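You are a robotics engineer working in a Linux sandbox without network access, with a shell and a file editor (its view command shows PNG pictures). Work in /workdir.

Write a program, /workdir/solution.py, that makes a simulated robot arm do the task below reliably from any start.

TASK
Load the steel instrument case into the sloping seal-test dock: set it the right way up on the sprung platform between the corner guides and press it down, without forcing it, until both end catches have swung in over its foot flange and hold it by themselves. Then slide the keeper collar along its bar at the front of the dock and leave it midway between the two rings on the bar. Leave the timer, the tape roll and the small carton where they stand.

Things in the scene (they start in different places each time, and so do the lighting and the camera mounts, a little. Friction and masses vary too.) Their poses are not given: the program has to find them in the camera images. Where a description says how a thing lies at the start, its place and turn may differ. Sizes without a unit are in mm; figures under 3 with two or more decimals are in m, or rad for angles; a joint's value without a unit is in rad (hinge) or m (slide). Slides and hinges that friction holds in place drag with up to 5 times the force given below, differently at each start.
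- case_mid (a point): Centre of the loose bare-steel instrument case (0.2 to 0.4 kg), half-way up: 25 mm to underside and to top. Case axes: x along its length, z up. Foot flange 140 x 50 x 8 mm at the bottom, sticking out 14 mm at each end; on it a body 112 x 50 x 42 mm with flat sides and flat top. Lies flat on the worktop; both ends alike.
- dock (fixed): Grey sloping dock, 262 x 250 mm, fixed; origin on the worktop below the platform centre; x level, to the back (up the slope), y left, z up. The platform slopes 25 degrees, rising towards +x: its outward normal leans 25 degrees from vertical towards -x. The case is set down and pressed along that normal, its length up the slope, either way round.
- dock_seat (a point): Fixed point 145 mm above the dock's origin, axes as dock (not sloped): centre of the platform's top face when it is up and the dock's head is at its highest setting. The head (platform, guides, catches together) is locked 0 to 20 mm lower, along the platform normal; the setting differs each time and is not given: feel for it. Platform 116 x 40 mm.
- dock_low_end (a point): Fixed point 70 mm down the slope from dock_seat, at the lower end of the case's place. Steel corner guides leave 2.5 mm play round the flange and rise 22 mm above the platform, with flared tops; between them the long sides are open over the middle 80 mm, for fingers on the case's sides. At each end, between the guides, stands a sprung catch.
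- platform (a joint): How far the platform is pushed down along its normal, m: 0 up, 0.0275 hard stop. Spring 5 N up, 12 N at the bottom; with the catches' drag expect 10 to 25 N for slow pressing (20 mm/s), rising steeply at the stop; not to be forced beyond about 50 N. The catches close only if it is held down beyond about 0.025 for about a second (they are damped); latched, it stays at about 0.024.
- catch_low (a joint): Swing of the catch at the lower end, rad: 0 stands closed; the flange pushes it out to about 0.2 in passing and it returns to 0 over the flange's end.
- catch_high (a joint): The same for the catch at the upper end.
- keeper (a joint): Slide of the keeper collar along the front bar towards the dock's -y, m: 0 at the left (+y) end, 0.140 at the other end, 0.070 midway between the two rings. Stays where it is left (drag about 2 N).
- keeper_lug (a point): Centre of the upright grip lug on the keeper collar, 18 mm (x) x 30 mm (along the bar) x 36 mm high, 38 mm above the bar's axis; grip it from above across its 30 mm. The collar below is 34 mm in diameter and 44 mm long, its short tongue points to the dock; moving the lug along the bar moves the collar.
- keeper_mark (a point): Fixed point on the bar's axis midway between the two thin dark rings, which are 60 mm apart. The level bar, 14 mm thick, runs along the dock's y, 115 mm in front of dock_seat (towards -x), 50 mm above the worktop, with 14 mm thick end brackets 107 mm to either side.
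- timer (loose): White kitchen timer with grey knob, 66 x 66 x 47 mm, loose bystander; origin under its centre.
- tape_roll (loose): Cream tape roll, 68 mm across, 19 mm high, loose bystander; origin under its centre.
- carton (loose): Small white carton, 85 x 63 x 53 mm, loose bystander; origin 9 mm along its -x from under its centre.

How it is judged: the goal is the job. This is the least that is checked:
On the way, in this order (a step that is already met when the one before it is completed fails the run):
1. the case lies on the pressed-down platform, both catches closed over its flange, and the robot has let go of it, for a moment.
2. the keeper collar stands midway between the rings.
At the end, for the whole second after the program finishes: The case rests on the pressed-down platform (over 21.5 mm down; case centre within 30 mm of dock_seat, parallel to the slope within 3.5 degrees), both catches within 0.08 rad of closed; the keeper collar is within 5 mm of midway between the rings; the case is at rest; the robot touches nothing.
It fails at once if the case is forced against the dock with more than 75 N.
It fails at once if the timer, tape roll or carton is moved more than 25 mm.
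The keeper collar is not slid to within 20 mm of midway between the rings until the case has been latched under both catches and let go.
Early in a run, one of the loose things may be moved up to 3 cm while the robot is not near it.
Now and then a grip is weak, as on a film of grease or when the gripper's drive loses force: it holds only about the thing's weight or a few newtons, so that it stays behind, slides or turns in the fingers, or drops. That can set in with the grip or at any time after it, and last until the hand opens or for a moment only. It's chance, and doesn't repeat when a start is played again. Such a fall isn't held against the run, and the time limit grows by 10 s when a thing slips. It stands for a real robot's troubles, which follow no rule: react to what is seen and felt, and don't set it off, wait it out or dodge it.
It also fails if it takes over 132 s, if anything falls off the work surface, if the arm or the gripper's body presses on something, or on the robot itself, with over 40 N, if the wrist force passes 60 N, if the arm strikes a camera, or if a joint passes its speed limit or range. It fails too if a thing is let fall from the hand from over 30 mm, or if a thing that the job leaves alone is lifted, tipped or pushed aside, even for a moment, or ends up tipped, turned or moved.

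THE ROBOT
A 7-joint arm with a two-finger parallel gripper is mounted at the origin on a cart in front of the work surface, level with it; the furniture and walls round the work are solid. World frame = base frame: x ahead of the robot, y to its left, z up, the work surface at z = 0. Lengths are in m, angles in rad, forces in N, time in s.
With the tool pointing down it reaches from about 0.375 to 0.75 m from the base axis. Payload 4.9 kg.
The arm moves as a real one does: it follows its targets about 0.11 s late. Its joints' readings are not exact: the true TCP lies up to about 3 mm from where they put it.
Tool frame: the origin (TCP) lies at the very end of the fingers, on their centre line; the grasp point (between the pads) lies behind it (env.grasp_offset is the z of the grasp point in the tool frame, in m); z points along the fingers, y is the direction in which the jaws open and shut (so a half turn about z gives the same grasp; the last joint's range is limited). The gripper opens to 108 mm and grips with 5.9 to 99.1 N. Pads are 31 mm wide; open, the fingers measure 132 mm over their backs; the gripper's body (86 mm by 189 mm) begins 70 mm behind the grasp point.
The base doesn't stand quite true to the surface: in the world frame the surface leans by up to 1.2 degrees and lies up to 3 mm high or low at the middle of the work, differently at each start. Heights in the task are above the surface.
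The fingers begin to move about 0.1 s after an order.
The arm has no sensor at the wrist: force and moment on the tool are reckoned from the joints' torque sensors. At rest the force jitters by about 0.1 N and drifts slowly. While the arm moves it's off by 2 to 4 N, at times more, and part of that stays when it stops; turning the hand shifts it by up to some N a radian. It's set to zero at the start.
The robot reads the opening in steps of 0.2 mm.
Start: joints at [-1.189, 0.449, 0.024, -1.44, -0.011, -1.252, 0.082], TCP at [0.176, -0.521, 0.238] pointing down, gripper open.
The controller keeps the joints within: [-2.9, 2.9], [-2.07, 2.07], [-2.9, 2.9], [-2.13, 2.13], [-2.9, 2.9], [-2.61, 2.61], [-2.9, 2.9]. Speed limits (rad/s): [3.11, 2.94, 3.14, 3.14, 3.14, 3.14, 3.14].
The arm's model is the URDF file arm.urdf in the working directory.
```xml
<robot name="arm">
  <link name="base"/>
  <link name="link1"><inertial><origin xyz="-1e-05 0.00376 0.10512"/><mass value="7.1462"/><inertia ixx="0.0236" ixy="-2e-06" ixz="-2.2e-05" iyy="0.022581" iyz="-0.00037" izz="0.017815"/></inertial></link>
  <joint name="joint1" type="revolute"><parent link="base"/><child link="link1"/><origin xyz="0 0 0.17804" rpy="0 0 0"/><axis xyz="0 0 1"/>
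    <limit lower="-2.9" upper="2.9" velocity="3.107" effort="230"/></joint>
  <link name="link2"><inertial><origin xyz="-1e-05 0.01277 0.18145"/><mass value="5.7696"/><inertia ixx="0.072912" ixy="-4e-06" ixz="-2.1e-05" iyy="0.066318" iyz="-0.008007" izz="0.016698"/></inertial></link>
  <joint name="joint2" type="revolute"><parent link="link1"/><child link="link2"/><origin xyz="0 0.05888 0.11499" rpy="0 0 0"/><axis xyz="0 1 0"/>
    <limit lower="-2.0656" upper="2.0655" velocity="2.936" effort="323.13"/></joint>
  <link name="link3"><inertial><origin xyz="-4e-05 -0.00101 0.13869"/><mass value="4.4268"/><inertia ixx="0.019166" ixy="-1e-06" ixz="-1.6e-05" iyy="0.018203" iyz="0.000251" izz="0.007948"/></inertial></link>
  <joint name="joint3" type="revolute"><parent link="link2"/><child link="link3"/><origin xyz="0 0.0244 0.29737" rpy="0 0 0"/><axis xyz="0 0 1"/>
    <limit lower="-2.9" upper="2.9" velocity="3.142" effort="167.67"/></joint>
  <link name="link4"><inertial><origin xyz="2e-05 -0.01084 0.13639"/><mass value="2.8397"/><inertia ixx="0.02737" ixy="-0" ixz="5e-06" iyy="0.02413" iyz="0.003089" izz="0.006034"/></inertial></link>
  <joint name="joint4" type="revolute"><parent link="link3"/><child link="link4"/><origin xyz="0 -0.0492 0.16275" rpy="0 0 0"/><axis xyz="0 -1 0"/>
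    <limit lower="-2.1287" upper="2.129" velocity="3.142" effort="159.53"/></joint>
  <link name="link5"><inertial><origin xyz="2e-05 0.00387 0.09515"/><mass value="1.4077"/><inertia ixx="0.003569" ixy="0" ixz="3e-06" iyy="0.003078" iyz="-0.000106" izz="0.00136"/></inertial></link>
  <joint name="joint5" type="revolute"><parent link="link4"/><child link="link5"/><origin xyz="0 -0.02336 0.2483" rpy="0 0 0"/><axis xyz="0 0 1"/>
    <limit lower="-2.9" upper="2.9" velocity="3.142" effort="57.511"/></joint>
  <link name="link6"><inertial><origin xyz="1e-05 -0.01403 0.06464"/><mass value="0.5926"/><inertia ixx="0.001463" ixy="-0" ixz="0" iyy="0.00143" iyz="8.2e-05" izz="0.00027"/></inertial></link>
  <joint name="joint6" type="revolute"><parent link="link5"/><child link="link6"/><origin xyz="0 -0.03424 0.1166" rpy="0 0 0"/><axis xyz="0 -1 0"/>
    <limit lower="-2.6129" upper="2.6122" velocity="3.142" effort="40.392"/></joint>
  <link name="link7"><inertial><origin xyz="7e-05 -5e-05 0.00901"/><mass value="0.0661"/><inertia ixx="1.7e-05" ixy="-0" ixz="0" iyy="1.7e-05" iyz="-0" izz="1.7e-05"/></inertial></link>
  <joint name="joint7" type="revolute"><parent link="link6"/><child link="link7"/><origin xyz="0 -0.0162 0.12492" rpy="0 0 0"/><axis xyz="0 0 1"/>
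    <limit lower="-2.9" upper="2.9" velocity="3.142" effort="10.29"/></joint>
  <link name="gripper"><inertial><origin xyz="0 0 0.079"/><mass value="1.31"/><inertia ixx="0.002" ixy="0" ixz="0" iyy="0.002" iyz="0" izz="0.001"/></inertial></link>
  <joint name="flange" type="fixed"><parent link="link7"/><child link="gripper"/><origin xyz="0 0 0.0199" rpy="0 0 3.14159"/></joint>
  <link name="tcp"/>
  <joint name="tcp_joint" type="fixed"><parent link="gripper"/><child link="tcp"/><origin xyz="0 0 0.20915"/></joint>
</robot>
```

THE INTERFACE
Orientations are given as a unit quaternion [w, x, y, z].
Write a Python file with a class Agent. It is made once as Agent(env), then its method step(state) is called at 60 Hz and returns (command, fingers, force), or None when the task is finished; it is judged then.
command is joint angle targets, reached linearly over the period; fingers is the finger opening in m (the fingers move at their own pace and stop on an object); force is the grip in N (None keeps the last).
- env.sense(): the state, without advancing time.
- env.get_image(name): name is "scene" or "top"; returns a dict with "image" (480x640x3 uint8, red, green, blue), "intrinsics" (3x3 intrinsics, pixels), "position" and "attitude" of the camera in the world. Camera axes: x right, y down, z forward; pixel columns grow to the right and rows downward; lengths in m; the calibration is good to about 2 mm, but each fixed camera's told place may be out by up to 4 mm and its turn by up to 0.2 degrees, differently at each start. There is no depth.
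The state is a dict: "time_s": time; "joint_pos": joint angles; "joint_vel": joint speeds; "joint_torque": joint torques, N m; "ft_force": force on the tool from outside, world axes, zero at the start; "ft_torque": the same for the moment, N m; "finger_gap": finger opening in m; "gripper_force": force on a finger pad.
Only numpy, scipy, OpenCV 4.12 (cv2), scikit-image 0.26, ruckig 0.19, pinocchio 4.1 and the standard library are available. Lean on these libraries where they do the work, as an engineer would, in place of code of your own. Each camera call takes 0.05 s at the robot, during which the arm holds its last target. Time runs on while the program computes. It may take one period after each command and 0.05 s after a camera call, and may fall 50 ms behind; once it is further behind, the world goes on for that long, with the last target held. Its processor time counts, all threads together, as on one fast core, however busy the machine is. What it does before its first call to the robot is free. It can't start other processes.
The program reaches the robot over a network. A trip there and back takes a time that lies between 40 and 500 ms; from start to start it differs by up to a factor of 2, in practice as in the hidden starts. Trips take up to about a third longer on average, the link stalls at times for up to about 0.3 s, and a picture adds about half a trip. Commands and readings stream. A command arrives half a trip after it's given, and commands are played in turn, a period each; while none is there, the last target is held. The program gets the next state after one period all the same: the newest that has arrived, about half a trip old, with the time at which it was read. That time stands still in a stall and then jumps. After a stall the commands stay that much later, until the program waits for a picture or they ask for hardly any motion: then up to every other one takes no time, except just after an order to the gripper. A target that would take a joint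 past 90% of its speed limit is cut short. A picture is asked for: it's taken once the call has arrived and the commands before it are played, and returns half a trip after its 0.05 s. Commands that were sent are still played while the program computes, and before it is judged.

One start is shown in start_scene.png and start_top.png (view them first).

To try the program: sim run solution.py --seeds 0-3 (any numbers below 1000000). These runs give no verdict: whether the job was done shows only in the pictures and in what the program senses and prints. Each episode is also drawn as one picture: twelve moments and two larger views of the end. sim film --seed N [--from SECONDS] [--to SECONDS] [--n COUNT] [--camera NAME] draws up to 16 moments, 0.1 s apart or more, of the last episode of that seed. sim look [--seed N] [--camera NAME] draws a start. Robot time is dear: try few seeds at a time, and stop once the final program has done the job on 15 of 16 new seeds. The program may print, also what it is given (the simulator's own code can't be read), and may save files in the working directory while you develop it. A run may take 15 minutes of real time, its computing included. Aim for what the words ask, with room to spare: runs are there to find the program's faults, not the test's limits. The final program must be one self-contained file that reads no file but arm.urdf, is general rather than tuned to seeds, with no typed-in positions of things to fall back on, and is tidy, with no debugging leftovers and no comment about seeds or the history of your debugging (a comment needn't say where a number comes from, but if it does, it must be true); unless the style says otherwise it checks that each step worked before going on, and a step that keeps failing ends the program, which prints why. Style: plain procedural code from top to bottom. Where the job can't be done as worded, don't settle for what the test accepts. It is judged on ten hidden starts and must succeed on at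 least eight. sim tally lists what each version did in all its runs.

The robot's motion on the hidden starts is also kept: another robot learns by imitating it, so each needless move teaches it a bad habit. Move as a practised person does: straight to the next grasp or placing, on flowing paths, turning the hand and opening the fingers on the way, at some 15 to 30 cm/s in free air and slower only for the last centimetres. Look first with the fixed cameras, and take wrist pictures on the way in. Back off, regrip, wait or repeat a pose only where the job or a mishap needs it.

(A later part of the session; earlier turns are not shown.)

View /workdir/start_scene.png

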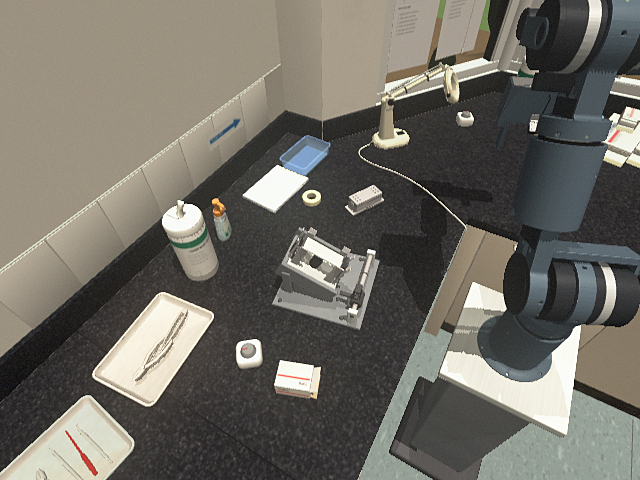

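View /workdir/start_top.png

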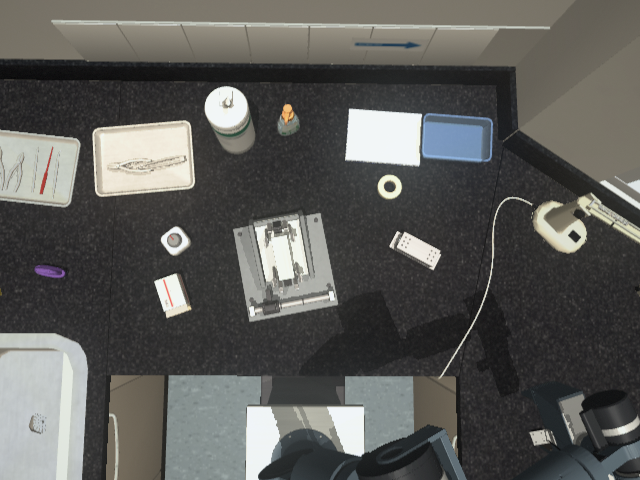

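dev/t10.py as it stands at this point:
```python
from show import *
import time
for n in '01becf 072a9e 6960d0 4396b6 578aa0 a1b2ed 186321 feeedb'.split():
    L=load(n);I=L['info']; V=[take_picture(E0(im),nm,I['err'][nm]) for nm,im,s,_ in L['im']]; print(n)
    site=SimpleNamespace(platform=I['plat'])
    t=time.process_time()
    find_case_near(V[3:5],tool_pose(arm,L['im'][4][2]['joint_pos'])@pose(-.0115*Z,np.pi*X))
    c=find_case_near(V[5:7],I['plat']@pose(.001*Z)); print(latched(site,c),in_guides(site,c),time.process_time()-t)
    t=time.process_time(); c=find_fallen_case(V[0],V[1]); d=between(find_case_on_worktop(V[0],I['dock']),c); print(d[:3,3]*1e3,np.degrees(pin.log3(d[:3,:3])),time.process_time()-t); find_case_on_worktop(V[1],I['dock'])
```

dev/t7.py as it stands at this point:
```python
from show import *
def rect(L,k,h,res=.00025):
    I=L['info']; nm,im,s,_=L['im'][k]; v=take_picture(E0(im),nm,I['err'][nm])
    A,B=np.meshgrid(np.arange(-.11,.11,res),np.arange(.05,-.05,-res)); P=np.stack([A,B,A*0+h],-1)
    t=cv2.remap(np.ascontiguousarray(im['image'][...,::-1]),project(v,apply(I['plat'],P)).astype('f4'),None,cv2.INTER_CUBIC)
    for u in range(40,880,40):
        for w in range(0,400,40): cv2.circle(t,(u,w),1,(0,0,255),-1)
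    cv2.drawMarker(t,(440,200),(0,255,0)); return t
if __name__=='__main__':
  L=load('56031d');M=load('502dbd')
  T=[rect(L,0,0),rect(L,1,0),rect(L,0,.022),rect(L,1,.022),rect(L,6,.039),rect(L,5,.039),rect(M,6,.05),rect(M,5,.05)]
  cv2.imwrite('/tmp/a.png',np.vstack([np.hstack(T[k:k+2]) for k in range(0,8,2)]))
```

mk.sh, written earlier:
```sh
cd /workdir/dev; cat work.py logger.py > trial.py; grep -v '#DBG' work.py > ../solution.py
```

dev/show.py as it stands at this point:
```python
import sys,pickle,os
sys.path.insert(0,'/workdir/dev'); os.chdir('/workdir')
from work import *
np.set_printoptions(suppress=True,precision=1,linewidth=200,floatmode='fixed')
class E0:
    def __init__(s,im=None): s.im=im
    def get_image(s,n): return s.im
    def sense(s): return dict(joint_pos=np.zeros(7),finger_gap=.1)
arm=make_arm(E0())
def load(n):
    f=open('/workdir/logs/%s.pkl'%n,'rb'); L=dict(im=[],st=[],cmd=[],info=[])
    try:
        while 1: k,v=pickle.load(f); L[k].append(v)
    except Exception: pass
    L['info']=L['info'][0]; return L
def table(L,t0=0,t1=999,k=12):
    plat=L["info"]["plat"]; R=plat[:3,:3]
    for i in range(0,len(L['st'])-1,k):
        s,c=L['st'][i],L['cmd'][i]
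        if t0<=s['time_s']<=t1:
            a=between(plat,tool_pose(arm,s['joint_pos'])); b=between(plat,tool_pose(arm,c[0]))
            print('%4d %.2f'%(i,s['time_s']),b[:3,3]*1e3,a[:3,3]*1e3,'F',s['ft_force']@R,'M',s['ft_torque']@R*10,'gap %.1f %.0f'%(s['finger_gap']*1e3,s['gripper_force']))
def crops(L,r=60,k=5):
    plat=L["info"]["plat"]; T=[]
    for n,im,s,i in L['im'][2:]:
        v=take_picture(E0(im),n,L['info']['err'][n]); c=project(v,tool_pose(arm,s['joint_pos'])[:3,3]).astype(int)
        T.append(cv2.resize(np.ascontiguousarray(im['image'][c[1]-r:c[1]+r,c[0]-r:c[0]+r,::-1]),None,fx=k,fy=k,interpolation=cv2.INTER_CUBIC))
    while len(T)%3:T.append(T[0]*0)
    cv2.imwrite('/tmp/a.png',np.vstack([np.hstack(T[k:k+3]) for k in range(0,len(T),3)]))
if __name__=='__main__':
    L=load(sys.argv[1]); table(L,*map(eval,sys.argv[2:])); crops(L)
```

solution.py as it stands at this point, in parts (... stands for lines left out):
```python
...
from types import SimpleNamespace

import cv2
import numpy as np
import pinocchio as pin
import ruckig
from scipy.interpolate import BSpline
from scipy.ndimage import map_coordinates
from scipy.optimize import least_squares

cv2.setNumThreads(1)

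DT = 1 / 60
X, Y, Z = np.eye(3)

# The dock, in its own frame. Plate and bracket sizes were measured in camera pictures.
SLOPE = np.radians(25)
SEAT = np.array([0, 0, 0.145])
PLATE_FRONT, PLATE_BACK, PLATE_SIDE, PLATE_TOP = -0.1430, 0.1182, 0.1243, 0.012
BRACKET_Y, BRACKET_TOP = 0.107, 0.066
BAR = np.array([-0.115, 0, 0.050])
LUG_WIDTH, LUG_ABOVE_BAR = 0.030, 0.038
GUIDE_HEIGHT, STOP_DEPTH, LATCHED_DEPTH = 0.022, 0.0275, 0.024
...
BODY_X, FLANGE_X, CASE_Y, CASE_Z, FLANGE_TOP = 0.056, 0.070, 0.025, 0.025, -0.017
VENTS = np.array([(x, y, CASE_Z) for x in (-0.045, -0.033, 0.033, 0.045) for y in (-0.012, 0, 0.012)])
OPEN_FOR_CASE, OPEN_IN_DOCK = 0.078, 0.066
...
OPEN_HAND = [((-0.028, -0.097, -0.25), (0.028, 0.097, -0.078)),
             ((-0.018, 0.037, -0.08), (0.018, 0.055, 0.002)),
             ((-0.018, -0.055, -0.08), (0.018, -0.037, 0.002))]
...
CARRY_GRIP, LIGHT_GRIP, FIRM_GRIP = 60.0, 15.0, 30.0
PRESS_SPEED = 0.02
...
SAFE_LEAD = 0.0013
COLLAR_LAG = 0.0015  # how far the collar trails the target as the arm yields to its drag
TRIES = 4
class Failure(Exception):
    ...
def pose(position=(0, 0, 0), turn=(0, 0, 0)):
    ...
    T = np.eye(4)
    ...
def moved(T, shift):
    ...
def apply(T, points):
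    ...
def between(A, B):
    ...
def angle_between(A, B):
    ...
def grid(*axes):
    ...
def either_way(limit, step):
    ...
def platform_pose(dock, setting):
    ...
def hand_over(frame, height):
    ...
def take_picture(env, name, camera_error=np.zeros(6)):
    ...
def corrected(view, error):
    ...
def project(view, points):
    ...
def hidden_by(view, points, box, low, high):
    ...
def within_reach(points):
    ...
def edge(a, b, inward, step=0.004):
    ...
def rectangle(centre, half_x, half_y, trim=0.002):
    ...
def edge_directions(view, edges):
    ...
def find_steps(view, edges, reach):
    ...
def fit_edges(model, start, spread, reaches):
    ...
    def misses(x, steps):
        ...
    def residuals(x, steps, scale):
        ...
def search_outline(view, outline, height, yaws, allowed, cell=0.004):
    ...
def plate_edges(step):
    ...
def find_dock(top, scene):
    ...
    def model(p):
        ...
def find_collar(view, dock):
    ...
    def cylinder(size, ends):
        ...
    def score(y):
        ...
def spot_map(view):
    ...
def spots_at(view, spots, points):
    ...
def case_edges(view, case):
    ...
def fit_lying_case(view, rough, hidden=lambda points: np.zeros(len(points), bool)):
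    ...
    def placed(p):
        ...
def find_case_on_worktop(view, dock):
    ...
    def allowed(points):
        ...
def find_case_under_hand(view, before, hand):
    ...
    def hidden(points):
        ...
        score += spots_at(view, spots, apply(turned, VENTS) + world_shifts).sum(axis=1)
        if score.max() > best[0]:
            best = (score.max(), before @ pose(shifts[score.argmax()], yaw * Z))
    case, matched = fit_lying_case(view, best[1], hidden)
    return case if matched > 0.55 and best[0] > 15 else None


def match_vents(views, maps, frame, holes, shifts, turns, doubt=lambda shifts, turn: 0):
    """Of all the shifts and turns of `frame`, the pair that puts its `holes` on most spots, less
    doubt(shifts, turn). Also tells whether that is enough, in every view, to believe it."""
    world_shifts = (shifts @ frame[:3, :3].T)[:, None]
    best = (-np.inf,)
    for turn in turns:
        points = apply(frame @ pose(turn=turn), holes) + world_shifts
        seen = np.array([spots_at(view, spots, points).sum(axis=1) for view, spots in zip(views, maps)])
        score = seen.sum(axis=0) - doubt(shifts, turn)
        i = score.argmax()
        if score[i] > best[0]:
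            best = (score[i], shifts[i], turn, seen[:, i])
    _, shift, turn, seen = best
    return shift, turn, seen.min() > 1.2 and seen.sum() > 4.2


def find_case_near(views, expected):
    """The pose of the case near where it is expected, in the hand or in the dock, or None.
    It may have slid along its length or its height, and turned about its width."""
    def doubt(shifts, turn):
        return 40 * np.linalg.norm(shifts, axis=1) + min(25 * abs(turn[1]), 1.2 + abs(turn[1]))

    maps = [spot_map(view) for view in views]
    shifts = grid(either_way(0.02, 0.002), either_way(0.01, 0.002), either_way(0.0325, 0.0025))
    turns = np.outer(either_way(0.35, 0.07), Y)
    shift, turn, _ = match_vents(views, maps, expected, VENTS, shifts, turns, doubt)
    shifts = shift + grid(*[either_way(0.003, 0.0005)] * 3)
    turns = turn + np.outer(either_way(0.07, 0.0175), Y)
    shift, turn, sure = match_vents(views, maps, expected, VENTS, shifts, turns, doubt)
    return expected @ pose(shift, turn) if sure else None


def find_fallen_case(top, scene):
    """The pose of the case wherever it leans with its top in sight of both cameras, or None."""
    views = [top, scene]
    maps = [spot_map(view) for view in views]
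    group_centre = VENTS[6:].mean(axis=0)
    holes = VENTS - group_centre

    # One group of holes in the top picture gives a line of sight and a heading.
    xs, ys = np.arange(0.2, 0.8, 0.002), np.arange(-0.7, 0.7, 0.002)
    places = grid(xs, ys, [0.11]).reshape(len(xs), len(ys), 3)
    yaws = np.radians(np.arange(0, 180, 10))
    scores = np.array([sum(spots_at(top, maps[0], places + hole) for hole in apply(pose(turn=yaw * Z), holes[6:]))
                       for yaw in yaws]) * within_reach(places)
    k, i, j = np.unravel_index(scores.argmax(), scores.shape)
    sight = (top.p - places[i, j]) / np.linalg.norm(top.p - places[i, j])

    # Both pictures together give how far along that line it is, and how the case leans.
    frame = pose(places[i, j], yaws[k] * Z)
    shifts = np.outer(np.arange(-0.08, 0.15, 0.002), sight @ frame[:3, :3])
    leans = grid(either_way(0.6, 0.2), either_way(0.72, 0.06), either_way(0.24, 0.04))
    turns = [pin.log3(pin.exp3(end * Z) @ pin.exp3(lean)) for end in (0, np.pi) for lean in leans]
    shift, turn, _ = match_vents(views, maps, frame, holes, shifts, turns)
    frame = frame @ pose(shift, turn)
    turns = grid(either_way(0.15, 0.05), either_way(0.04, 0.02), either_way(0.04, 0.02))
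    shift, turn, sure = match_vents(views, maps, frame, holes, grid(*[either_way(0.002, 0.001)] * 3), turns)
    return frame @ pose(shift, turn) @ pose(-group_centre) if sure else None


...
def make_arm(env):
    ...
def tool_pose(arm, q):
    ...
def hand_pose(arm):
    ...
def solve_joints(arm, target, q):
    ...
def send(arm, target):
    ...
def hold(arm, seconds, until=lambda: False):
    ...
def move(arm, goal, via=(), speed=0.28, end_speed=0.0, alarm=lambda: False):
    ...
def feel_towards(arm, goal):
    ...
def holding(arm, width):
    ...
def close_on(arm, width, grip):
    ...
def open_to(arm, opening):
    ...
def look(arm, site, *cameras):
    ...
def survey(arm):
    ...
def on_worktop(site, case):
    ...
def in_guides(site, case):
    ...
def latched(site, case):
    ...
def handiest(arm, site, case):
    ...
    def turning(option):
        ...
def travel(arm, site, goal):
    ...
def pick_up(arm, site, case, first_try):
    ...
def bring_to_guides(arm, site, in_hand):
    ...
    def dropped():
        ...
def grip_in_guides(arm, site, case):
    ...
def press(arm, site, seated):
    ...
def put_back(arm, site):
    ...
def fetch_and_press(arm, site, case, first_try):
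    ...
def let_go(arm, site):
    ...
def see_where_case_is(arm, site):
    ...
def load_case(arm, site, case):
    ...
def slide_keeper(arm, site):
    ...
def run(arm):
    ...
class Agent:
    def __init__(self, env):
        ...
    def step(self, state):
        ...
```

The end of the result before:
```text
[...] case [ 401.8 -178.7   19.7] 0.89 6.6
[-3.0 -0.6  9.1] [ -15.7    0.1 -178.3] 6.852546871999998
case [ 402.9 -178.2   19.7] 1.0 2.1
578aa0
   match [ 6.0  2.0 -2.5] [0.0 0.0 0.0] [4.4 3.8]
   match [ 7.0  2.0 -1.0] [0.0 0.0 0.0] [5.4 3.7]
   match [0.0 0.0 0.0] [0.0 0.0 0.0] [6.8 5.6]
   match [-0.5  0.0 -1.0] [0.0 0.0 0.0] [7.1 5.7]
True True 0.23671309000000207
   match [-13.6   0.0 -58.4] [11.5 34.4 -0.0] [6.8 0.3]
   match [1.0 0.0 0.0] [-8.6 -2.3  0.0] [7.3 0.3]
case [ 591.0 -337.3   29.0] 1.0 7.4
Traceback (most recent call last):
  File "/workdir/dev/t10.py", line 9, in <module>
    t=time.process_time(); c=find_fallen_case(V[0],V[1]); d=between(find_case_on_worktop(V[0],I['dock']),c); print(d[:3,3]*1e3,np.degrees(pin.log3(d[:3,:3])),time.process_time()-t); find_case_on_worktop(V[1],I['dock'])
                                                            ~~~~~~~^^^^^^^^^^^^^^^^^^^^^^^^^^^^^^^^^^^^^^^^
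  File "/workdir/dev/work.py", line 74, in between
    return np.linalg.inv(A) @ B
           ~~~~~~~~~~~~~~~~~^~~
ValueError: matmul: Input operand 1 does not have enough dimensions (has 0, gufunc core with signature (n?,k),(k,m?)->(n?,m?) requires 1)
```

```bash
cd /workdir/dev; python3 - <<'E'
s=open('work.py').read()
a=s.index('def match_vents'); b=s.index("    print('   match'")
s=s[:a]+'''def match_vents(views, maps, frame, holes, shifts, turns, doubt=0.0):
    """Of all the shifts and turns of `frame`, the pair that puts its `holes` on most spots, less
    doubt[shift, turn]. Also tells whether that is enough, in every view, to believe it."""
    turned = apply(frame, (holes @ Rotation.from_rotvec(turns).as_matrix().transpose(0, 2, 1)).reshape(-1, 3))
    points = turned + (shifts @ frame[:3, :3].T)[:, None]
    seen = np.array([spots_at(view, spots, points).reshape(len(shifts), len(turns), -1).sum(axis=2)
                     for view, spots in zip(views, maps)])
    i, j = np.unravel_index((seen.sum(axis=0) - doubt).argmax(), seen.shape[1:])
    shift, turn, seen = shifts[i], turns[j], seen[:, i, j]
'''+s[b:]
s=s.replace('''    def doubt(shifts, turn):
        return 40 * np.linalg.norm(shifts, axis=1) + min(25 * abs(turn[1]), 1.2 + abs(turn[1]))

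    maps = [spot_map(view) for view in views]
    shifts = grid(either_way(0.02, 0.002), either_way(0.01, 0.002), either_way(0.0325, 0.0025))
    turns = np.outer(either_way(0.35, 0.07), Y)
    shift, turn, _ = match_vents(views, maps, expected, VENTS, shifts, turns, doubt)
    shifts = shift + grid(*[either_way(0.003, 0.0005)] * 3)
    turns = turn + np.outer(either_way(0.07, 0.0175), Y)
    shift, turn, sure = match_vents(views, maps, expected, VENTS, shifts, turns, doubt)
''','''    def match(shifts, pitches):
        doubt = 40 * np.linalg.norm(shifts, axis=1)[:, None] + np.minimum(25 * abs(pitches), 1.2 + abs(pitches))
        return match_vents(views, maps, expected, VENTS, shifts, np.outer(pitches, Y), doubt)

    maps = [spot_map(view) for view in views]
    shift, turn, _ = match(grid(either_way(0.02, 0.002), either_way(0.01, 0.002), either_way(0.03, 0.0025)),
                           either_way(0.28, 0.07))
    shift, turn, sure = match(shift + grid(*[either_way(0.0025, 0.0005)] * 3), turn[1] + either_way(0.07, 0.0175))
''')
s=s.replace('''    leans = grid(either_way(0.6, 0.2), either_way(0.72, 0.06), either_way(0.24, 0.04))
    turns = [pin.log3(pin.exp3(end * Z) @ pin.exp3(lean)) for end in (0, np.pi) for lean in leans]
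''','''    yaws = np.r_[either_way(0.2, 0.05), np.pi + either_way(0.2, 0.05)]
    turns = Rotation.from_euler("ZYX", grid(yaws, either_way(0.72, 0.06), either_way(0.5, 0.25))).as_rotvec()
''')
s=s.replace('''    yaws = np.radians(np.arange(0, 180, 10))
    scores = np.array([sum(spots_at(top, maps[0], places + hole) for hole in apply(pose(turn=yaw * Z), holes[6:]))
                       for yaw in yaws]) * within_reach(places)
    k, i, j = np.unravel_index(scores.argmax(), scores.shape)
    sight = (top.p - places[i, j]) / np.linalg.norm(top.p - places[i, j])
''','''    places = places[within_reach(places) & (spots_at(top, maps[0], places) > 0.25)]
    headings = np.outer(np.radians(np.arange(0, 360, 10)), Z)
    place, heading, _ = match_vents([top], maps[:1], np.eye(4), holes[6:] - holes[7], places, headings)
    frame = pose(place, heading) @ pose(-holes[7])
    sight = (top.p - frame[:3, 3]) / np.linalg.norm(top.p - frame[:3, 3])
''').replace("    frame = pose(places[i, j], yaws[k] * Z)\n","")
s=s.replace("from scipy.optimize import least_squares\n","from scipy.optimize import least_squares\nfrom scipy.spatial.transform import Rotation\n")
open('work.py','w').write(s)
E
sed -i 's/; d=between(find_case_on_worktop(V\[0\],I\[.dock.\]),c)/; d=between(find_case_on_worktop(V[0],I["dock"]),c if c is not None else np.eye(4))/' t10.py; python3 t10.py | tail -32; sh mk.sh; cd ..;  sim run dev/trial.py --seeds 10-17 | grep -v drawn
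```

```text
   match [-2.5  1.0 -1.5] [0.0 0.0 0.0] [2.2 3.9]
True True 1.0581801330000005
   match [494.0 -66.0 110.0] [  0.0   0.0 260.0] [3.4]
   match [  3.7   2.8 -61.8] [  0.0   0.0 177.1] [6.6 3.8]
   match [0.0 1.0 1.0] [ 0.0 -2.3  2.3] [7.5 4.8]
case [ 486.9 -114.2   22.1] 0.89 7.7
[ 1.2 -0.0  0.5] [ 0.2 -1.4  0.6] 2.802667634999999
case [ 487.6 -113.8   22.1] 1.0 4.7
186321
   match [0.0 2.0 0.0] [0.0 0.0 0.0] [3.5 4.0]
   match [0.0 1.5 0.5] [0.0 0.0 0.0] [3.9 3.9]
   match [0.0 0.0 0.0] [0.0 0.0 0.0] [5.0 3.4]
   match [ 0.5 -0.5 -2.0] [0.0 0.0 0.0] [5.2 4.0]
True True 0.9453412049999983
   match [ 574.0 -262.0  110.0] [  0.0   0.0 210.0] [3.5]
   match [  1.9  13.7 -56.3] [  0.0   0.0 180.0] [6.9 0.5]
   match [0.0 0.0 1.0] [5.7 0.0 0.0] [7.0 0.5]
case [ 539.9 -297.7   27.8] 0.91 6.8
[-318.3  527.9  -30.6] [  0.2  -0.6 -30.0] 9.126450409
case [ 540.4 -295.9   27.8] 1.0 0.4
feeedb
   match [0.0 4.0 5.0] [0.0 0.0 0.0] [3.3 3.3]
   match [1.0 3.5 5.0] [0.0 0.0 0.0] [3.2 4.1]
   match [0.0 0.0 2.5] [0.0 0.0 0.0] [4.8 3.7]
   match [-1.0 -0.5  1.0] [0.0 0.0 0.0] [5.6 3.7]
True True 1.0902290249999993
   match [ 548.0 -186.0  110.0] [0.0 0.0 0.0] [3.1]
   match [  4.5  -9.4 -57.1] [  -5.3   -0.1 -177.1] [6.6 1.3]
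   match [ 0.0  1.0 -2.0] [0.0 2.3 1.1] [6.6 1.4]
case [ 597.3 -193.8   22.5] 0.91 6.8
[-0.6  0.1  2.7] [  -0.2   -0.0 -179.7] 11.756044525
case [ 597.9 -196.3   22.5] 1.0 1.4
seed 10: ran (25.97 s, 0.68 s of it while the program computed)
  peaks (forces smoothed over 0.04 s; joint_speed as a share of its limit): {'wrist_N': 30.15, 'joint_speed': 0.49}
  printed:
    /workdir/logs/c776b7.pkl
    dock 16.9 0.94
    case [ 477.3 -351.5   22.7] 0.9 6.2
    collar 63.0 0.013 0.005
    under [-3.5  2.4] 0.8 21.7 0.59
       match [6. 4. 5.] [0. 0. 0.] [2.4 3.5]
       match [6.  4.5 5. ] [0. 0. 0.] [2.6 3.4]
    touch 0.3
    stop -27.4 [-5.1  0.8 34.4] [ -0.   -0.  -28.6] True
       match [0. 0. 0.] [0. 0. 0.] [2.7 4.3]
       match [0.  0.5 0. ] [0. 0. 0.] [2.9 4.4]
    collar 3.0 0.011 0.006
    Done: the case is latched and the collar is centred.
seed 11: ran (34.55 s, 0.77 s of it while the program computed)
  peaks (forces smoothed over 0.04 s; joint_speed as a share of its limit): {'wrist_N': 37.67, 'joint_speed': 0.42}
  printed:
    /workdir/logs/586eae.pkl
    dock 10.0 0.91
    case [ 408.4 -131.9   26.5] 0.96 6.9
    collar 35.0 0.016 0.005
    under [-1.2  1.4] -0.8 35.7 0.81
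       match [4.  2.  2.5] [0. 0. 0.] [3.2 3.4]
       match [3.5 2.5 3.5] [0. 0. 0.] [3.2 4. ]
    touch 7.7
    stop -25.4 [-5.9 -1.1 39.9] [  2.2  -0.  -25.7] True
       match [2.  0.  2.5] [0. 0. 0.] [4.  7.6]
       match [1.5 0.  1. ] [0. 0. 0.] [4.4 7.8]
    collar 1.0 0.014 0.006
    Done: the case is latched and the collar is centred.
seed 12: ran (45.43 s, 1.27 s of it while the program computed)
  peaks (forces smoothed over 0.04 s; joint_speed as a share of its limit): {'wrist_N': 33.74, 'joint_speed': 0.31}
  printed:
    /workdir/logs/878742.pkl
    dock 1.0 0.92
    case [ 536.5 -201.8   29.8] 0.89 6.4
    collar 47.0 0.021 0.008
    under [-16.3  -3.1] 0.2 38.0 1.0
       match [4. 0. 0.] [0. 0. 0.] [3.9 3.5]
       match [3.5 1.  0. ] [0. 0. 0.] [4.5 4. ]
    touch 0.2
    stall -21.5 [-5.2  0.3 29.9] [ -4.8  -0.  -22.6]
       match [-6.  0.  5.] [-0. -8. -0.] [6.3 4.3]
       match [-5.5  1.   7. ] [-0. -8. -0.] [6.3 5.5]
    Loading the case, try 1: stuck.
    touch -17.1
    stop -24.6 [-3.6  2.4 27.5] [ -0.   -0.  -26.3] True
       match [-6.  0.  5.] [-0. -8. -0.] [6.2 3. ]
       match [-5.5  1.   7. ] [-0. -8. -0.] [6.1 3.9]
    Loading the case, try 2: not held by both catches.
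    touch -17.0
    stop -24.8 [-2.6  1.6 31.8] [ -0.   -0.  -26.5] True
       match [-6.  0.  5.] [-0. -8. -0.] [6.  3.2]
       match [-5.5  1.   6. ] [-0. -8. -0.] [6.1 3.9]
    Loading the case, try 3: not held by both catches.
    touch -18.0
    stop -24.8 [-6.4  0.2 30.3] [ -0.3  -0.  -26.6] True
       match [-6.  0.  5.] [-0. -8. -0.] [6.2 3.1]
       match [-5.5  1.   7. ] [-0. -8. -0.] [6.2 4.1]
    Loading the case, try 4: not held by both catches.
    Stopped: the case does not latch in the dock.
seed 13: ran (27.46 s, 0.64 s of it while the program computed)
  peaks (forces smoothed over 0.04 s; joint_speed as a share of its limit): {'wrist_N': 31.74, 'joint_speed': 0.35}
  printed:
    /workdir/logs/a94d45.pkl
    dock 7.6 0.95
    case [ 376.2 -270.1   29.1] 0.91 7.2
    collar 61.0 0.015 0.006
    under [  6.7 -24.4] 0.0 29.2 0.94
       match [2. 2. 0.] [0. 0. 0.] [4.3 3.3]
       match [2. 3. 0.] [0. 0. 0.] [4.5 3.9]
    touch -0.3
    stop -27.8 [-5.8  1.4 34.3] [ -0.   0. -29.] True
       match [ 0.   0.  -2.5] [0. 0. 0.] [5.1 6.2]
       match [0.5 0.5 0. ] [0. 0. 0.] [5.4 6.4]
    collar 1.0 0.013 0.005
    Done: the case is latched and the collar is centred.
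seed 14: ran (22.77 s, 0.65 s of it while the program computed)
  peaks (forces smoothed over 0.04 s; joint_speed as a share of its limit): {'wrist_N': 30.85, 'joint_speed': 0.34}
  printed:
    /workdir/logs/e4948a.pkl
    dock 4.0 0.9
    case [ 424.3 -332.5   26.7] 0.88 5.5
    collar 54.0 0.012 0.005
    under [-0.6  0.6] 0.2 34.3 1.0
       match [6.  4.  2.5] [0. 0. 0.] [2.1 3.9]
       match [6.5 4.  2.5] [0. 0. 0.] [2.1 4.2]
    touch 2.1
    stop -25.3 [-3.3  1.5 34.1] [ -0.    0.  -26.5] True
       match [0. 0. 0.] [0. 0. 0.] [2.9 5.5]
       match [0.  0.5 1.5] [0. 0. 0.] [3.4 5.6]
    collar -1.0 0.018 0.006
    Done: the case is latched and the collar is centred.
seed 15: ran (95.64 s, 3.82 s of it while the program computed)
  peaks (forces smoothed over 0.04 s; joint_speed as a share of its limit): {'wrist_N': 22.08, 'joint_speed': 0.46}
  printed:
    /workdir/logs/6c4884.pkl
    dock 17.3 0.95
    case [ 595.  -335.5   12.6] 0.93 6.5
    collar 59.0 0.015 0.006
    under [ 0.4 -0.3] 0.4 34.8 0.99
       match [12.  6. -5.] [0. 0. 0.] [0.6 0.3]
       match [11.5  6.5 -3.5] [0. 0. 0.] [0.6 0.3]
    under [-0.5  5.6] -0.4 46.0 1.0
    Loading the case, try 1: dropped.
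    under [-0.  0.] 0.0 34.6 0.99
       match [0.  2.  7.5] [0. 0. 0.] [3.1 3.9]
       match [-0.5  2.   7. ] [0. 0. 0.] [3.3 4.1]
    touch 7.8
    stall -6.4 [ 4.9 -0.5 22.6] [ 0.6 -0.  -7.7]
       match [10.  -2.  17.5] [0. 0. 0.] [3.1 3.6]
       match [10.  -1.5 17.5] [0. 0. 0.] [3.  3.9]
    under [37.  40.8] 34.3 12.1 0.3
       match [ 2.  0. 15.] [ 0. 12.  0.] [7.7 5.8]
       match [ 1.5  1.  17. ] [ 0. 14.  0.] [7.3 7.4]
    case [440.1 408.9  28.1] 0.33 0.1
       match [560. 190. 110.] [  0.   0. 160.] [3.5]
       match [ 1.8  9.2 51.2] [-0.3 10.3  2.9] [7.6 7.4]
       match [ 0. -1.  1.] [ 2.9  0.  -1.1] [7.5 7.8]
    Loading the case, try 2: stuck.
       match [2. 2. 0.] [0. 0. 0.] [3.  4.1]
       match [1.5 1.5 0. ] [0. 0. 0.] [3.1 4.1]
    touch 6.3
    stall -9.7 [ 5.1  1.6 23.5] [  0.9  -0.  -11.3]
       match [ 2.   2.  17.5] [ 0. 12.  0.] [3.3 5.5]
       match [ 1.   2.  16.5] [ 0. 14.  0.] [3.4 5.7]
    under [24.3 43. ] 37.9 12.3 0.29
       match [ 2.   2.  17.5] [ 0. 12.  0.] [7.6 7.4]
       match [ 1.5  2.  16.5] [ 0. 13.  0.] [7.8 7.6]
    case [440.1 408.9  28.1] 0.33 0.1
       match [628. 174. 110.] [  0.   0. 340.] [3.3]
       match [ -6.5 -12.3  66.6] [  0.3 -10.3   2.9] [7.6 7.3]
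       match [0. 0. 0.] [ 0.  -1.1  0. ] [7.7 7.6]
    Loading the case, try 3: stuck.
       match [ 0.   2.  -2.5] [0. 0. 0.] [3.2 3.9]
       match [ 0.5  2.  -1. ] [0. 0. 0.] [3.4 4. ]
    touch 4.4
    stall -11.1 [ 5.3 -1.7 24.3] [  1.1  -0.  -12.7]
       match [ 0.   2.  17.5] [ 0. 16.  0.] [3.1 5. ]
       match [ 0.   1.5 16.5] [ 0. 16.  0.] [3.2 5.6]
    under [25.  44.8] 30.6 12.1 0.14
       match [ 2.   2.  17.5] [ 0. 12.  0.] [6.6 6.6]
       match [ 1.  1. 17.] [ 0. 14.  0.] [7.7 7.5]
    case [440.1 408.9  28.1] 0.33 0.1
       match [560. 190. 110.] [  0.   0. 160.] [3.6]
       match [ 1.8  9.2 51.2] [-0.3 10.3  2.9] [7.6 7.5]
       match [0. 0. 1.] [-2.9  0.   0. ] [7.7 7.8]
    Loading the case, try 4: stuck.
    Stopped: the case does not latch in the dock.
seed 16: ran (24.36 s, 0.57 s of it while the program computed)
  peaks (forces smoothed over 0.04 s; joint_speed as a share of its limit): {'wrist_N': 30.55, 'joint_speed': 0.24}
  printed:
    /workdir/logs/69c9a3.pkl
    dock 2.4 0.95
    case [ 507.4 -251.6   31.1] 0.93 7.2
    collar 37.0 0.02 0.007
    under [ -7.6 -15.7] 0.2 27.5 0.81
       match [2. 0. 0.] [0. 0. 0.] [3.9 4. ]
       match [2.  0.5 0.5] [0. 0. 0.] [4.  3.9]
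    touch 1.1
    stop -26.4 [-2.6  2.1 33.2] [  0.   -0.  -27.6] True
       match [0. 0. 0.] [0. 0. 0.] [6.9 4. ]
       match [0. 0. 0.] [0. 0. 0.] [6.9 4. ]
    collar 0.0 0.021 0.01
    Done: the case is latched and the collar is centred.
seed 17: ran (46.14 s, 1.17 s of it while the program computed)
  peaks (forces smoothed over 0.04 s; joint_speed as a share of its limit): {'wrist_N': 29.98, 'joint_speed': 0.41}
  printed:
    /workdir/logs/062328.pkl
    dock 1.9 0.95
    case [ 460.5 -340.9   20.7] 0.91 7.6
    collar 63.0 0.017 0.006
    under [-5.5  2.2] 0.1 32.6 0.84
       match [8. 4. 0.] [0. 0. 0.] [3.2 3.2]
       match [8.5 5.  2. ] [0. 0. 0.] [3.7 3.3]
    touch 0.1
    stall -23.6 [-5.6 -1.8 29.8] [ -3.5  -0.  -24.2]
       match [-6.   0.   7.5] [-0. -8. -0.] [3.8 7.5]
       match [-5.5  0.5  8.5] [-0. -8. -0.] [4.3 7.3]
    Loading the case, try 1: stuck.
    touch -15.6
    stop -25.4 [-1.4 -3.9 25.8] [ -0.   -0.  -26.7] True
       match [-6.   2.   7.5] [-0. -8. -0.] [3.4 4.9]
       match [-5.5  1.   8.5] [-0. -8. -0.] [4.1 5.6]
    Loading the case, try 2: not held by both catches.
    touch -15.6
    stop -25.5 [-1.4 -1.  27.7] [ -0.   -0.  -26.7] True
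       match [-6.   2.   7.5] [-0. -8. -0.] [3.6 5.3]
       match [-5.5  1.5  8. ] [-0. -8. -0.] [4.  5.5]
    Loading the case, try 3: not held by both catches.
    touch -16.1
    stop -25.6 [-2.9 -2.5 25.7] [  0.    0.  -26.8] True
       match [-6.   2.   7.5] [-0. -8. -0.] [3.7 5.3]
       match [-5.5  1.5  8. ] [-0. -8. -0.] [4.  5.5]
    Loading the case, try 4: not held by both catches.
    Stopped: the case does not latch in the dock.
8 run
```

```bash
cd /workdir; python3 dev/show.py 6c4884 5 10 20 | cut -c6-; python3 dev/show.py 6c4884 17.5 27 12| cut -c6-;  python3 dev/show.py 586eae 10.5 20 20| cut -c6-; cd dev; python3 -c "
from t7 import *
L=load('6c4884'); print([(a[0],a[2]['time_s']) for a in L['im']])
T=[rect(L,k,h) for k,h in ((0,0),(1,0),(0,.022),(1,.022))]
I=L['info']
for k in (9,8):
    h=between(I['plat'],tool_pose(arm,L['im'][k][2]['joint_pos']))[:3,3]; print(h*1e3); T.append(rect(L,k,h[2]+.0365+.007))
cv2.imwrite('/tmp/a.png',np.vstack([np.hstack(T[k:k+2]) for k in range(0,6,2)]))"
```

View /tmp/a.png

```text
5.21 [  80.8 -486.9 -165.1] [ 104.6 -487.1 -114.9] F [-0.5 -1.1  4.0] M [ 5.2 -3.9  0.3] gap 78.1 0
5.57 [  80.6 -486.9 -165.4] [  84.0 -486.8 -156.3] F [-2.4 -0.1  2.6] M [ 4.9 -5.3  2.6] gap 78.1 0
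5.92 [  80.6 -486.9 -165.4] [  80.4 -486.9 -165.7] F [-2.0 -2.6  3.1] M [ 6.4 -5.1  0.5] gap 70.8 0
6.19 [  81.6 -486.9 -163.4] [  80.7 -487.0 -165.4] F [-2.5 -1.7  2.7] M [ 5.2 -5.6  2.0] gap 49.8 60
6.57 [ 102.4 -481.7 -114.9] [  80.7 -487.0 -165.4] F [-2.5 -1.7  2.0] M [ 4.1 -5.4  2.1] gap 50.0 21
6.92 [ 128.6 -448.4  -33.1] [  87.2 -486.4 -152.1] F [-2.2 -0.9 -0.4] M [ 1.5 -1.9  1.3] gap 50.0 21
7.27 [ 132.8 -380.5   29.0] [  97.7 -482.9 -123.4] F [-2.9 -2.1 -0.3] M [ 0.5 -1.5  2.0] gap 45.3 0
7.58 [ 128.8 -349.3   44.7] [ 127.2 -456.3  -44.5] F [-1.0 -3.1  0.1] M [ 1.8 -1.2 -0.6] gap 38.1 0
7.92 [ 128.8 -349.3   44.7] [ 135.0 -393.0   22.5] F [-0.9 -3.0  1.4] M [ 3.6 -0.9 -1.4] gap 38.1 0
8.22 [ 128.8 -349.3   44.7] [ 130.7 -349.2   47.2] F [-1.0 -1.4  2.3] M [ 4.5 -0.4 -1.4] gap 38.1 0
8.49 [ 128.8 -349.3   44.7] [ 128.8 -349.8   44.5] F [-0.6 -1.3  1.9] M [ 3.3 -1.0 -0.6] gap 66.4 0
18.75 [10.1  0.4 65.2] [10.5  0.5 66.2] F [-2.1 -0.5 -0.4] M [ 2.8  4.5 -0.1] gap 49.8 60
18.95 [ 4.8 -0.9 51.4] [10.5  0.5 66.2] F [-2.1 -0.3 -0.3] M [ 2.6  4.5 -0.1] gap 49.8 60
19.13 [ 0.7 -1.9 34.5] [10.4  0.6 66.1] F [-2.0 -0.4 -0.2] M [2.3 4.3 0.1] gap 50.0 15
19.33 [ 0.5 -2.0 29.2] [ 8.7  1.0 61.8] F [-1.8  0.6  1.5] M [2.5 2.6 1.2] gap 50.0 15
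19.45 [ 0.5 -2.0 25.2] [ 5.3 -0.6 52.3] F [-2.7 -0.1 -0.2] M [2.1 3.4 1.0] gap 50.0 15
19.71 [ 0.5 -2.0 21.2] [-0.5 -2.2 31.7] F [-2.0 -0.6 -0.7] M [ 2.8  4.2 -0.2] gap 50.0 15
19.96 [ 0.5 -2.0 17.2] [ 0.7 -1.5 27.6] F [-3.1 -0.6 -0.6] M [2.6 3.4 0.5] gap 50.0 15
20.13 [ 0.5 -2.0 13.2] [ 0.6 -1.8 23.9] F [-2.4 -0.1 -0.5] M [2.3 4.1 0.6] gap 50.0 15
20.35 [ 0.5 -2.0  9.2] [ 1.4 -1.8 19.9] F [3.2 0.0 5.0] M [ 2.5 -6.8  1.3] gap 50.0 15
20.55 [ 0.6 -2.0  5.2] [ 2.0 -1.7 16.2] F [ 6.2 -1.0 12.6] M [  2.0 -11.4   0.2] gap 50.0 15
20.74 [ 0.7 -2.0  1.2] [ 2.4 -1.7 12.9] F [ 6.5 -1.0 15.0] M [  0.4 -14.5   1.8] gap 50.0 15
20.93 [ 0.8 -2.0 -1.2] [ 2.6 -1.6  9.3] F [ 4.6 -2.4 19.4] M [  1.0 -15.8   1.8] gap 50.0 15
21.14 [ 0.9 -2.0 -1.2] [ 2.8 -1.6  5.2] F [ 5.2 -1.7 19.4] M [  0.5 -11.0   0.9] gap 50.0 15
21.25 [ 1.0 -2.0 -1.2] [ 2.9 -1.6  3.1] F [ 5.6 -0.9 21.1] M [ 0.4 -9.8  0.6] gap 50.0 15
21.54 [ 1.0 -2.0 -1.2] [ 3.0 -1.7  0.2] F [ 4.4 -0.4 21.7] M [ 1.4 -8.1 -0.0] gap 50.0 15
21.74 [ 1.1 -2.0 -1.2] [ 3.0 -1.7  0.1] F [ 3.9 -0.5 21.9] M [ 1.0 -7.7  0.2] gap 50.0 15
21.93 [ 1.1 -2.0 -1.2] [ 3.0 -1.7  0.1] F [ 3.5 -0.5 22.0] M [ 0.4 -7.1  0.5] gap 50.0 15
22.09 [ 1.1 -2.0 -1.2] [ 3.1 -1.7  0.1] F [ 3.5 -0.5 22.2] M [ 0.7 -7.2  0.5] gap 50.0 15
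22.33 [ 1.1 -2.0 -1.2] [ 3.1 -1.7  0.1] F [ 3.5 -0.8 22.2] M [ 0.4 -6.6  0.2] gap 50.0 15
22.53 [ 1.1 -2.0 -1.2] [ 3.1 -1.7  0.1] F [ 3.2 -0.6 22.3] M [ 0.3 -6.2  0.4] gap 50.0 15
22.75 [ 1.1 -2.0 -1.2] [ 3.1 -1.7  0.1] F [ 3.1 -0.7 22.3] M [ 0.4 -6.6  0.6] gap 50.0 15
22.96 [ 1.1 -2.0 -1.2] [ 3.1 -1.7  0.1] F [ 3.2 -0.7 22.4] M [ 0.3 -6.4  0.5] gap 50.0 15
23.08 [ 1.1 -2.0 -1.2] [ 3.1 -1.7  0.1] F [ 3.1 -0.7 22.3] M [ 0.4 -6.5  0.5] gap 50.0 15
23.35 [ 1.1 -2.0 -1.2] [ 3.1 -1.7  0.1] F [ 3.1 -0.7 22.3] M [ 0.4 -6.4  0.6] gap 50.0 15
23.55 [ 1.1 -2.0 -1.2] [ 3.1 -1.7  0.1] F [ 3.0 -0.8 22.3] M [ 0.5 -6.6  0.4] gap 50.0 15
23.73 [ 1.1 -2.0 -1.2] [ 3.1 -1.7  0.1] F [ 3.2 -0.8 22.2] M [ 0.5 -6.3  0.4] gap 50.0 15
23.93 [ 1.1 -2.0 -1.2] [ 3.1 -1.7  0.1] F [ 3.1 -0.8 22.3] M [ 0.5 -6.2  0.4] gap 50.0 15
24.13 [ 1.1 -2.0 -1.2] [ 3.1 -1.7  0.1] F [ 3.1 -0.7 22.2] M [ 0.4 -6.2  0.5] gap 50.0 15
24.35 [ 1.1 -2.0 -1.2] [ 3.1 -1.7  0.1] F [ 3.0 -0.7 22.2] M [ 0.3 -6.4  0.5] gap 50.0 15
24.54 [ 1.1 -2.0 -1.2] [ 1.7 -2.1 -1.1] F [-1.1 -0.8  1.8] M [ 2.3  2.0 -0.1] gap 61.9 0
24.73 [ 1.1 -2.0  8.9] [ 1.2 -2.1 -1.4] F [-1.2 -0.3  1.5] M [1.2 2.4 0.7] gap 66.0 0
24.95 [ 1.1 -2.0 43.9] [ 1.0 -2.1 -1.5] F [-0.6 -0.4  1.0] M [1.2 3.2 0.1] gap 66.0 0
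25.15 [ 1.1 -2.0 84.6] [ 0.5 -2.8 -1.1] F [-0.6 -0.3  0.6] M [1.2 3.3 0.3] gap 66.0 0
25.32 [  1.1  -2.0 103.7] [ 0.1 -3.6 12.2] F [-1.9 -1.7 -1.8] M [ 1.2  4.1 -0.4] gap 66.0 0
25.47 [  1.1  -2.0 105.0] [ 0.2 -3.3 38.2] F [-0.7 -0.1 -0.8] M [-0.4  5.3  0.4] gap 66.0 0
10.82 [-3.1 -2.5  8.3] [-0.6 -2.3 13.2] F [ 8.3 -0.9 20.4] M [ -3.3 -11.0   2.2] gap 50.0 15
11.16 [-2.8 -2.5  8.1] [-0.2 -2.4  9.3] F [ 8.3 -1.4 22.4] M [ -2.2 -10.8   1.1] gap 50.0 15
11.49 [-2.5 -2.5  7.9] [-0.1 -2.3  9.1] F [ 8.4 -1.8 21.6] M [-2.5 -9.5  1.8] gap 50.0 15
11.82 [-2.2 -2.5  7.6] [-0.1 -2.4  8.8] F [ 7.5 -1.5 22.0] M [-2.8 -7.8  1.6] gap 50.0 15
12.10 [-2.0 -2.5  7.4] [ 0.0 -2.4  8.6] F [ 6.6 -1.0 22.4] M [-2.7 -6.0  1.6] gap 50.0 15
12.48 [-1.8 -2.5  7.2] [ 0.1 -2.3  8.4] F [ 6.1 -0.7 22.6] M [-2.2 -4.0  1.1] gap 50.0 15
12.82 [-1.7 -2.5  7.0] [ 0.1 -2.4  8.2] F [ 5.7 -0.6 22.0] M [-1.6 -3.1  1.0] gap 50.0 15
13.11 [-1.6 -2.5  6.8] [ 0.1 -2.4  8.0] F [ 5.1  0.2 21.9] M [-1.6 -3.1  1.4] gap 50.0 15
13.43 [-1.6 -2.5  6.6] [ 0.2 -2.4  7.8] F [ 4.5  0.2 22.0] M [-1.4 -3.0  1.4] gap 50.0 15
13.81 [-1.6 -2.5  6.3] [ 0.3 -2.4  7.6] F [ 3.9 -0.4 22.2] M [-1.7 -2.6  1.2] gap 50.0 15
14.17 [-1.6 -2.5  6.1] [ 0.3 -2.4  7.3] F [ 3.9  0.0 22.6] M [-0.9 -2.2  0.7] gap 50.0 15
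14.50 [-1.6 -2.5  5.9] [ 0.3 -2.4  7.2] F [ 3.9 -0.1 23.0] M [-1.1 -2.2  0.6] gap 50.0 15
14.83 [-1.5 -2.5  5.6] [ 0.4 -2.4  6.9] F [ 5.3  0.6 20.2] M [-0.9 -4.3 -0.1] gap 50.0 15
15.10 [-1.4 -2.5  5.1] [ 0.5 -2.4  6.2] F [5.7 0.8 6.7] M [  0.8 -10.6   1.7] gap 50.0 15
15.49 [-1.3 -2.5  4.8] [ 0.5 -2.4  6.0] F [4.9 1.0 7.4] M [ 1.0 -8.7  1.7] gap 50.0 15
15.82 [-1.2 -2.5  4.1] [ 0.3 -2.4  5.2] F [4.8 1.1 7.1] M [ 1.7 -5.8  1.6] gap 50.0 15
16.14 [-1.2 -2.5  3.5] [ 0.1 -2.5  4.6] F [3.5 1.1 6.5] M [ 2.0 -3.6  1.5] gap 50.0 15
16.48 [-1.2 -2.5  2.9] [-0.0 -2.5  4.0] F [2.4 1.3 6.9] M [ 1.9 -1.9  1.5] gap 50.0 15
16.80 [-1.2 -2.5  2.2] [-0.2 -2.5  3.4] F [1.4 0.7 6.8] M [ 2.0 -0.5  1.1] gap 50.0 15
17.15 [-1.2 -2.5  1.6] [-0.4 -2.6  2.6] F [ 1.1 -0.0  7.0] M [1.6 0.0 0.7] gap 50.0 15
17.48 [-1.2 -2.5  0.9] [-0.6 -2.6  2.0] F [0.6 0.1 6.3] M [1.4 1.0 0.8] gap 50.0 15
17.80 [-1.2 -2.5  0.0] [-0.8 -2.5  1.1] F [1.3 1.0 6.4] M [0.7 1.5 1.0] gap 50.0 15
18.15 [-1.2 -2.5 -0.8] [-1.1 -2.5  0.2] F [0.5 0.5 6.2] M [0.5 3.3 0.5] gap 50.0 15
18.48 [-1.2 -2.5 -1.7] [-1.3 -2.5 -0.7] F [-0.4  0.2  7.0] M [1.1 4.7 0.3] gap 50.0 15
18.81 [-1.2 -2.5 -2.6] [-1.5 -2.5 -1.5] F [-2.0  1.4  7.4] M [1.7 7.2 0.9] gap 50.0 15
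19.13 [-1.2 -2.5 -3.4] [-1.4 -2.6 -2.3] F [-2.3  0.8  8.0] M [2.1 7.4 0.6] gap 50.0 15
19.46 [-1.2 -2.5 -4.3] [-1.4 -2.6 -3.3] F [-2.4  2.0  8.3] M [1.9 7.6 1.1] gap 50.0 15
19.79 [-1.2 -2.5 -5.3] [-1.4 -2.7 -4.3] F [-2.1  0.5  8.4] M [2.1 7.9 0.3] gap 50.0 15
[('top', 0.4083), ('scene', 0.975), ('scene', 4.5167), ('scene', 9.575), ('top', 10.1), ('scene', 12.6417), ('scene', 17.85), ('top', 18.4333), ('scene', 26.1917), ('top', 26.825), ('scene', 31.3333), ('top', 31.9417), ('scene', 48.5083), ('top', 49.0917), ('scene', 56.8833), ('top', 57.5583), ('scene', 62.0167), ('top', 62.5333), ('scene', 79.2), ('top', 79.7917), ('scene', 87.675), ('top', 88.2167), ('scene', 92.7667), ('top', 93.4333)]
[  1.0  -2.1 104.7]
[  0.9  -2.3 104.7]
```

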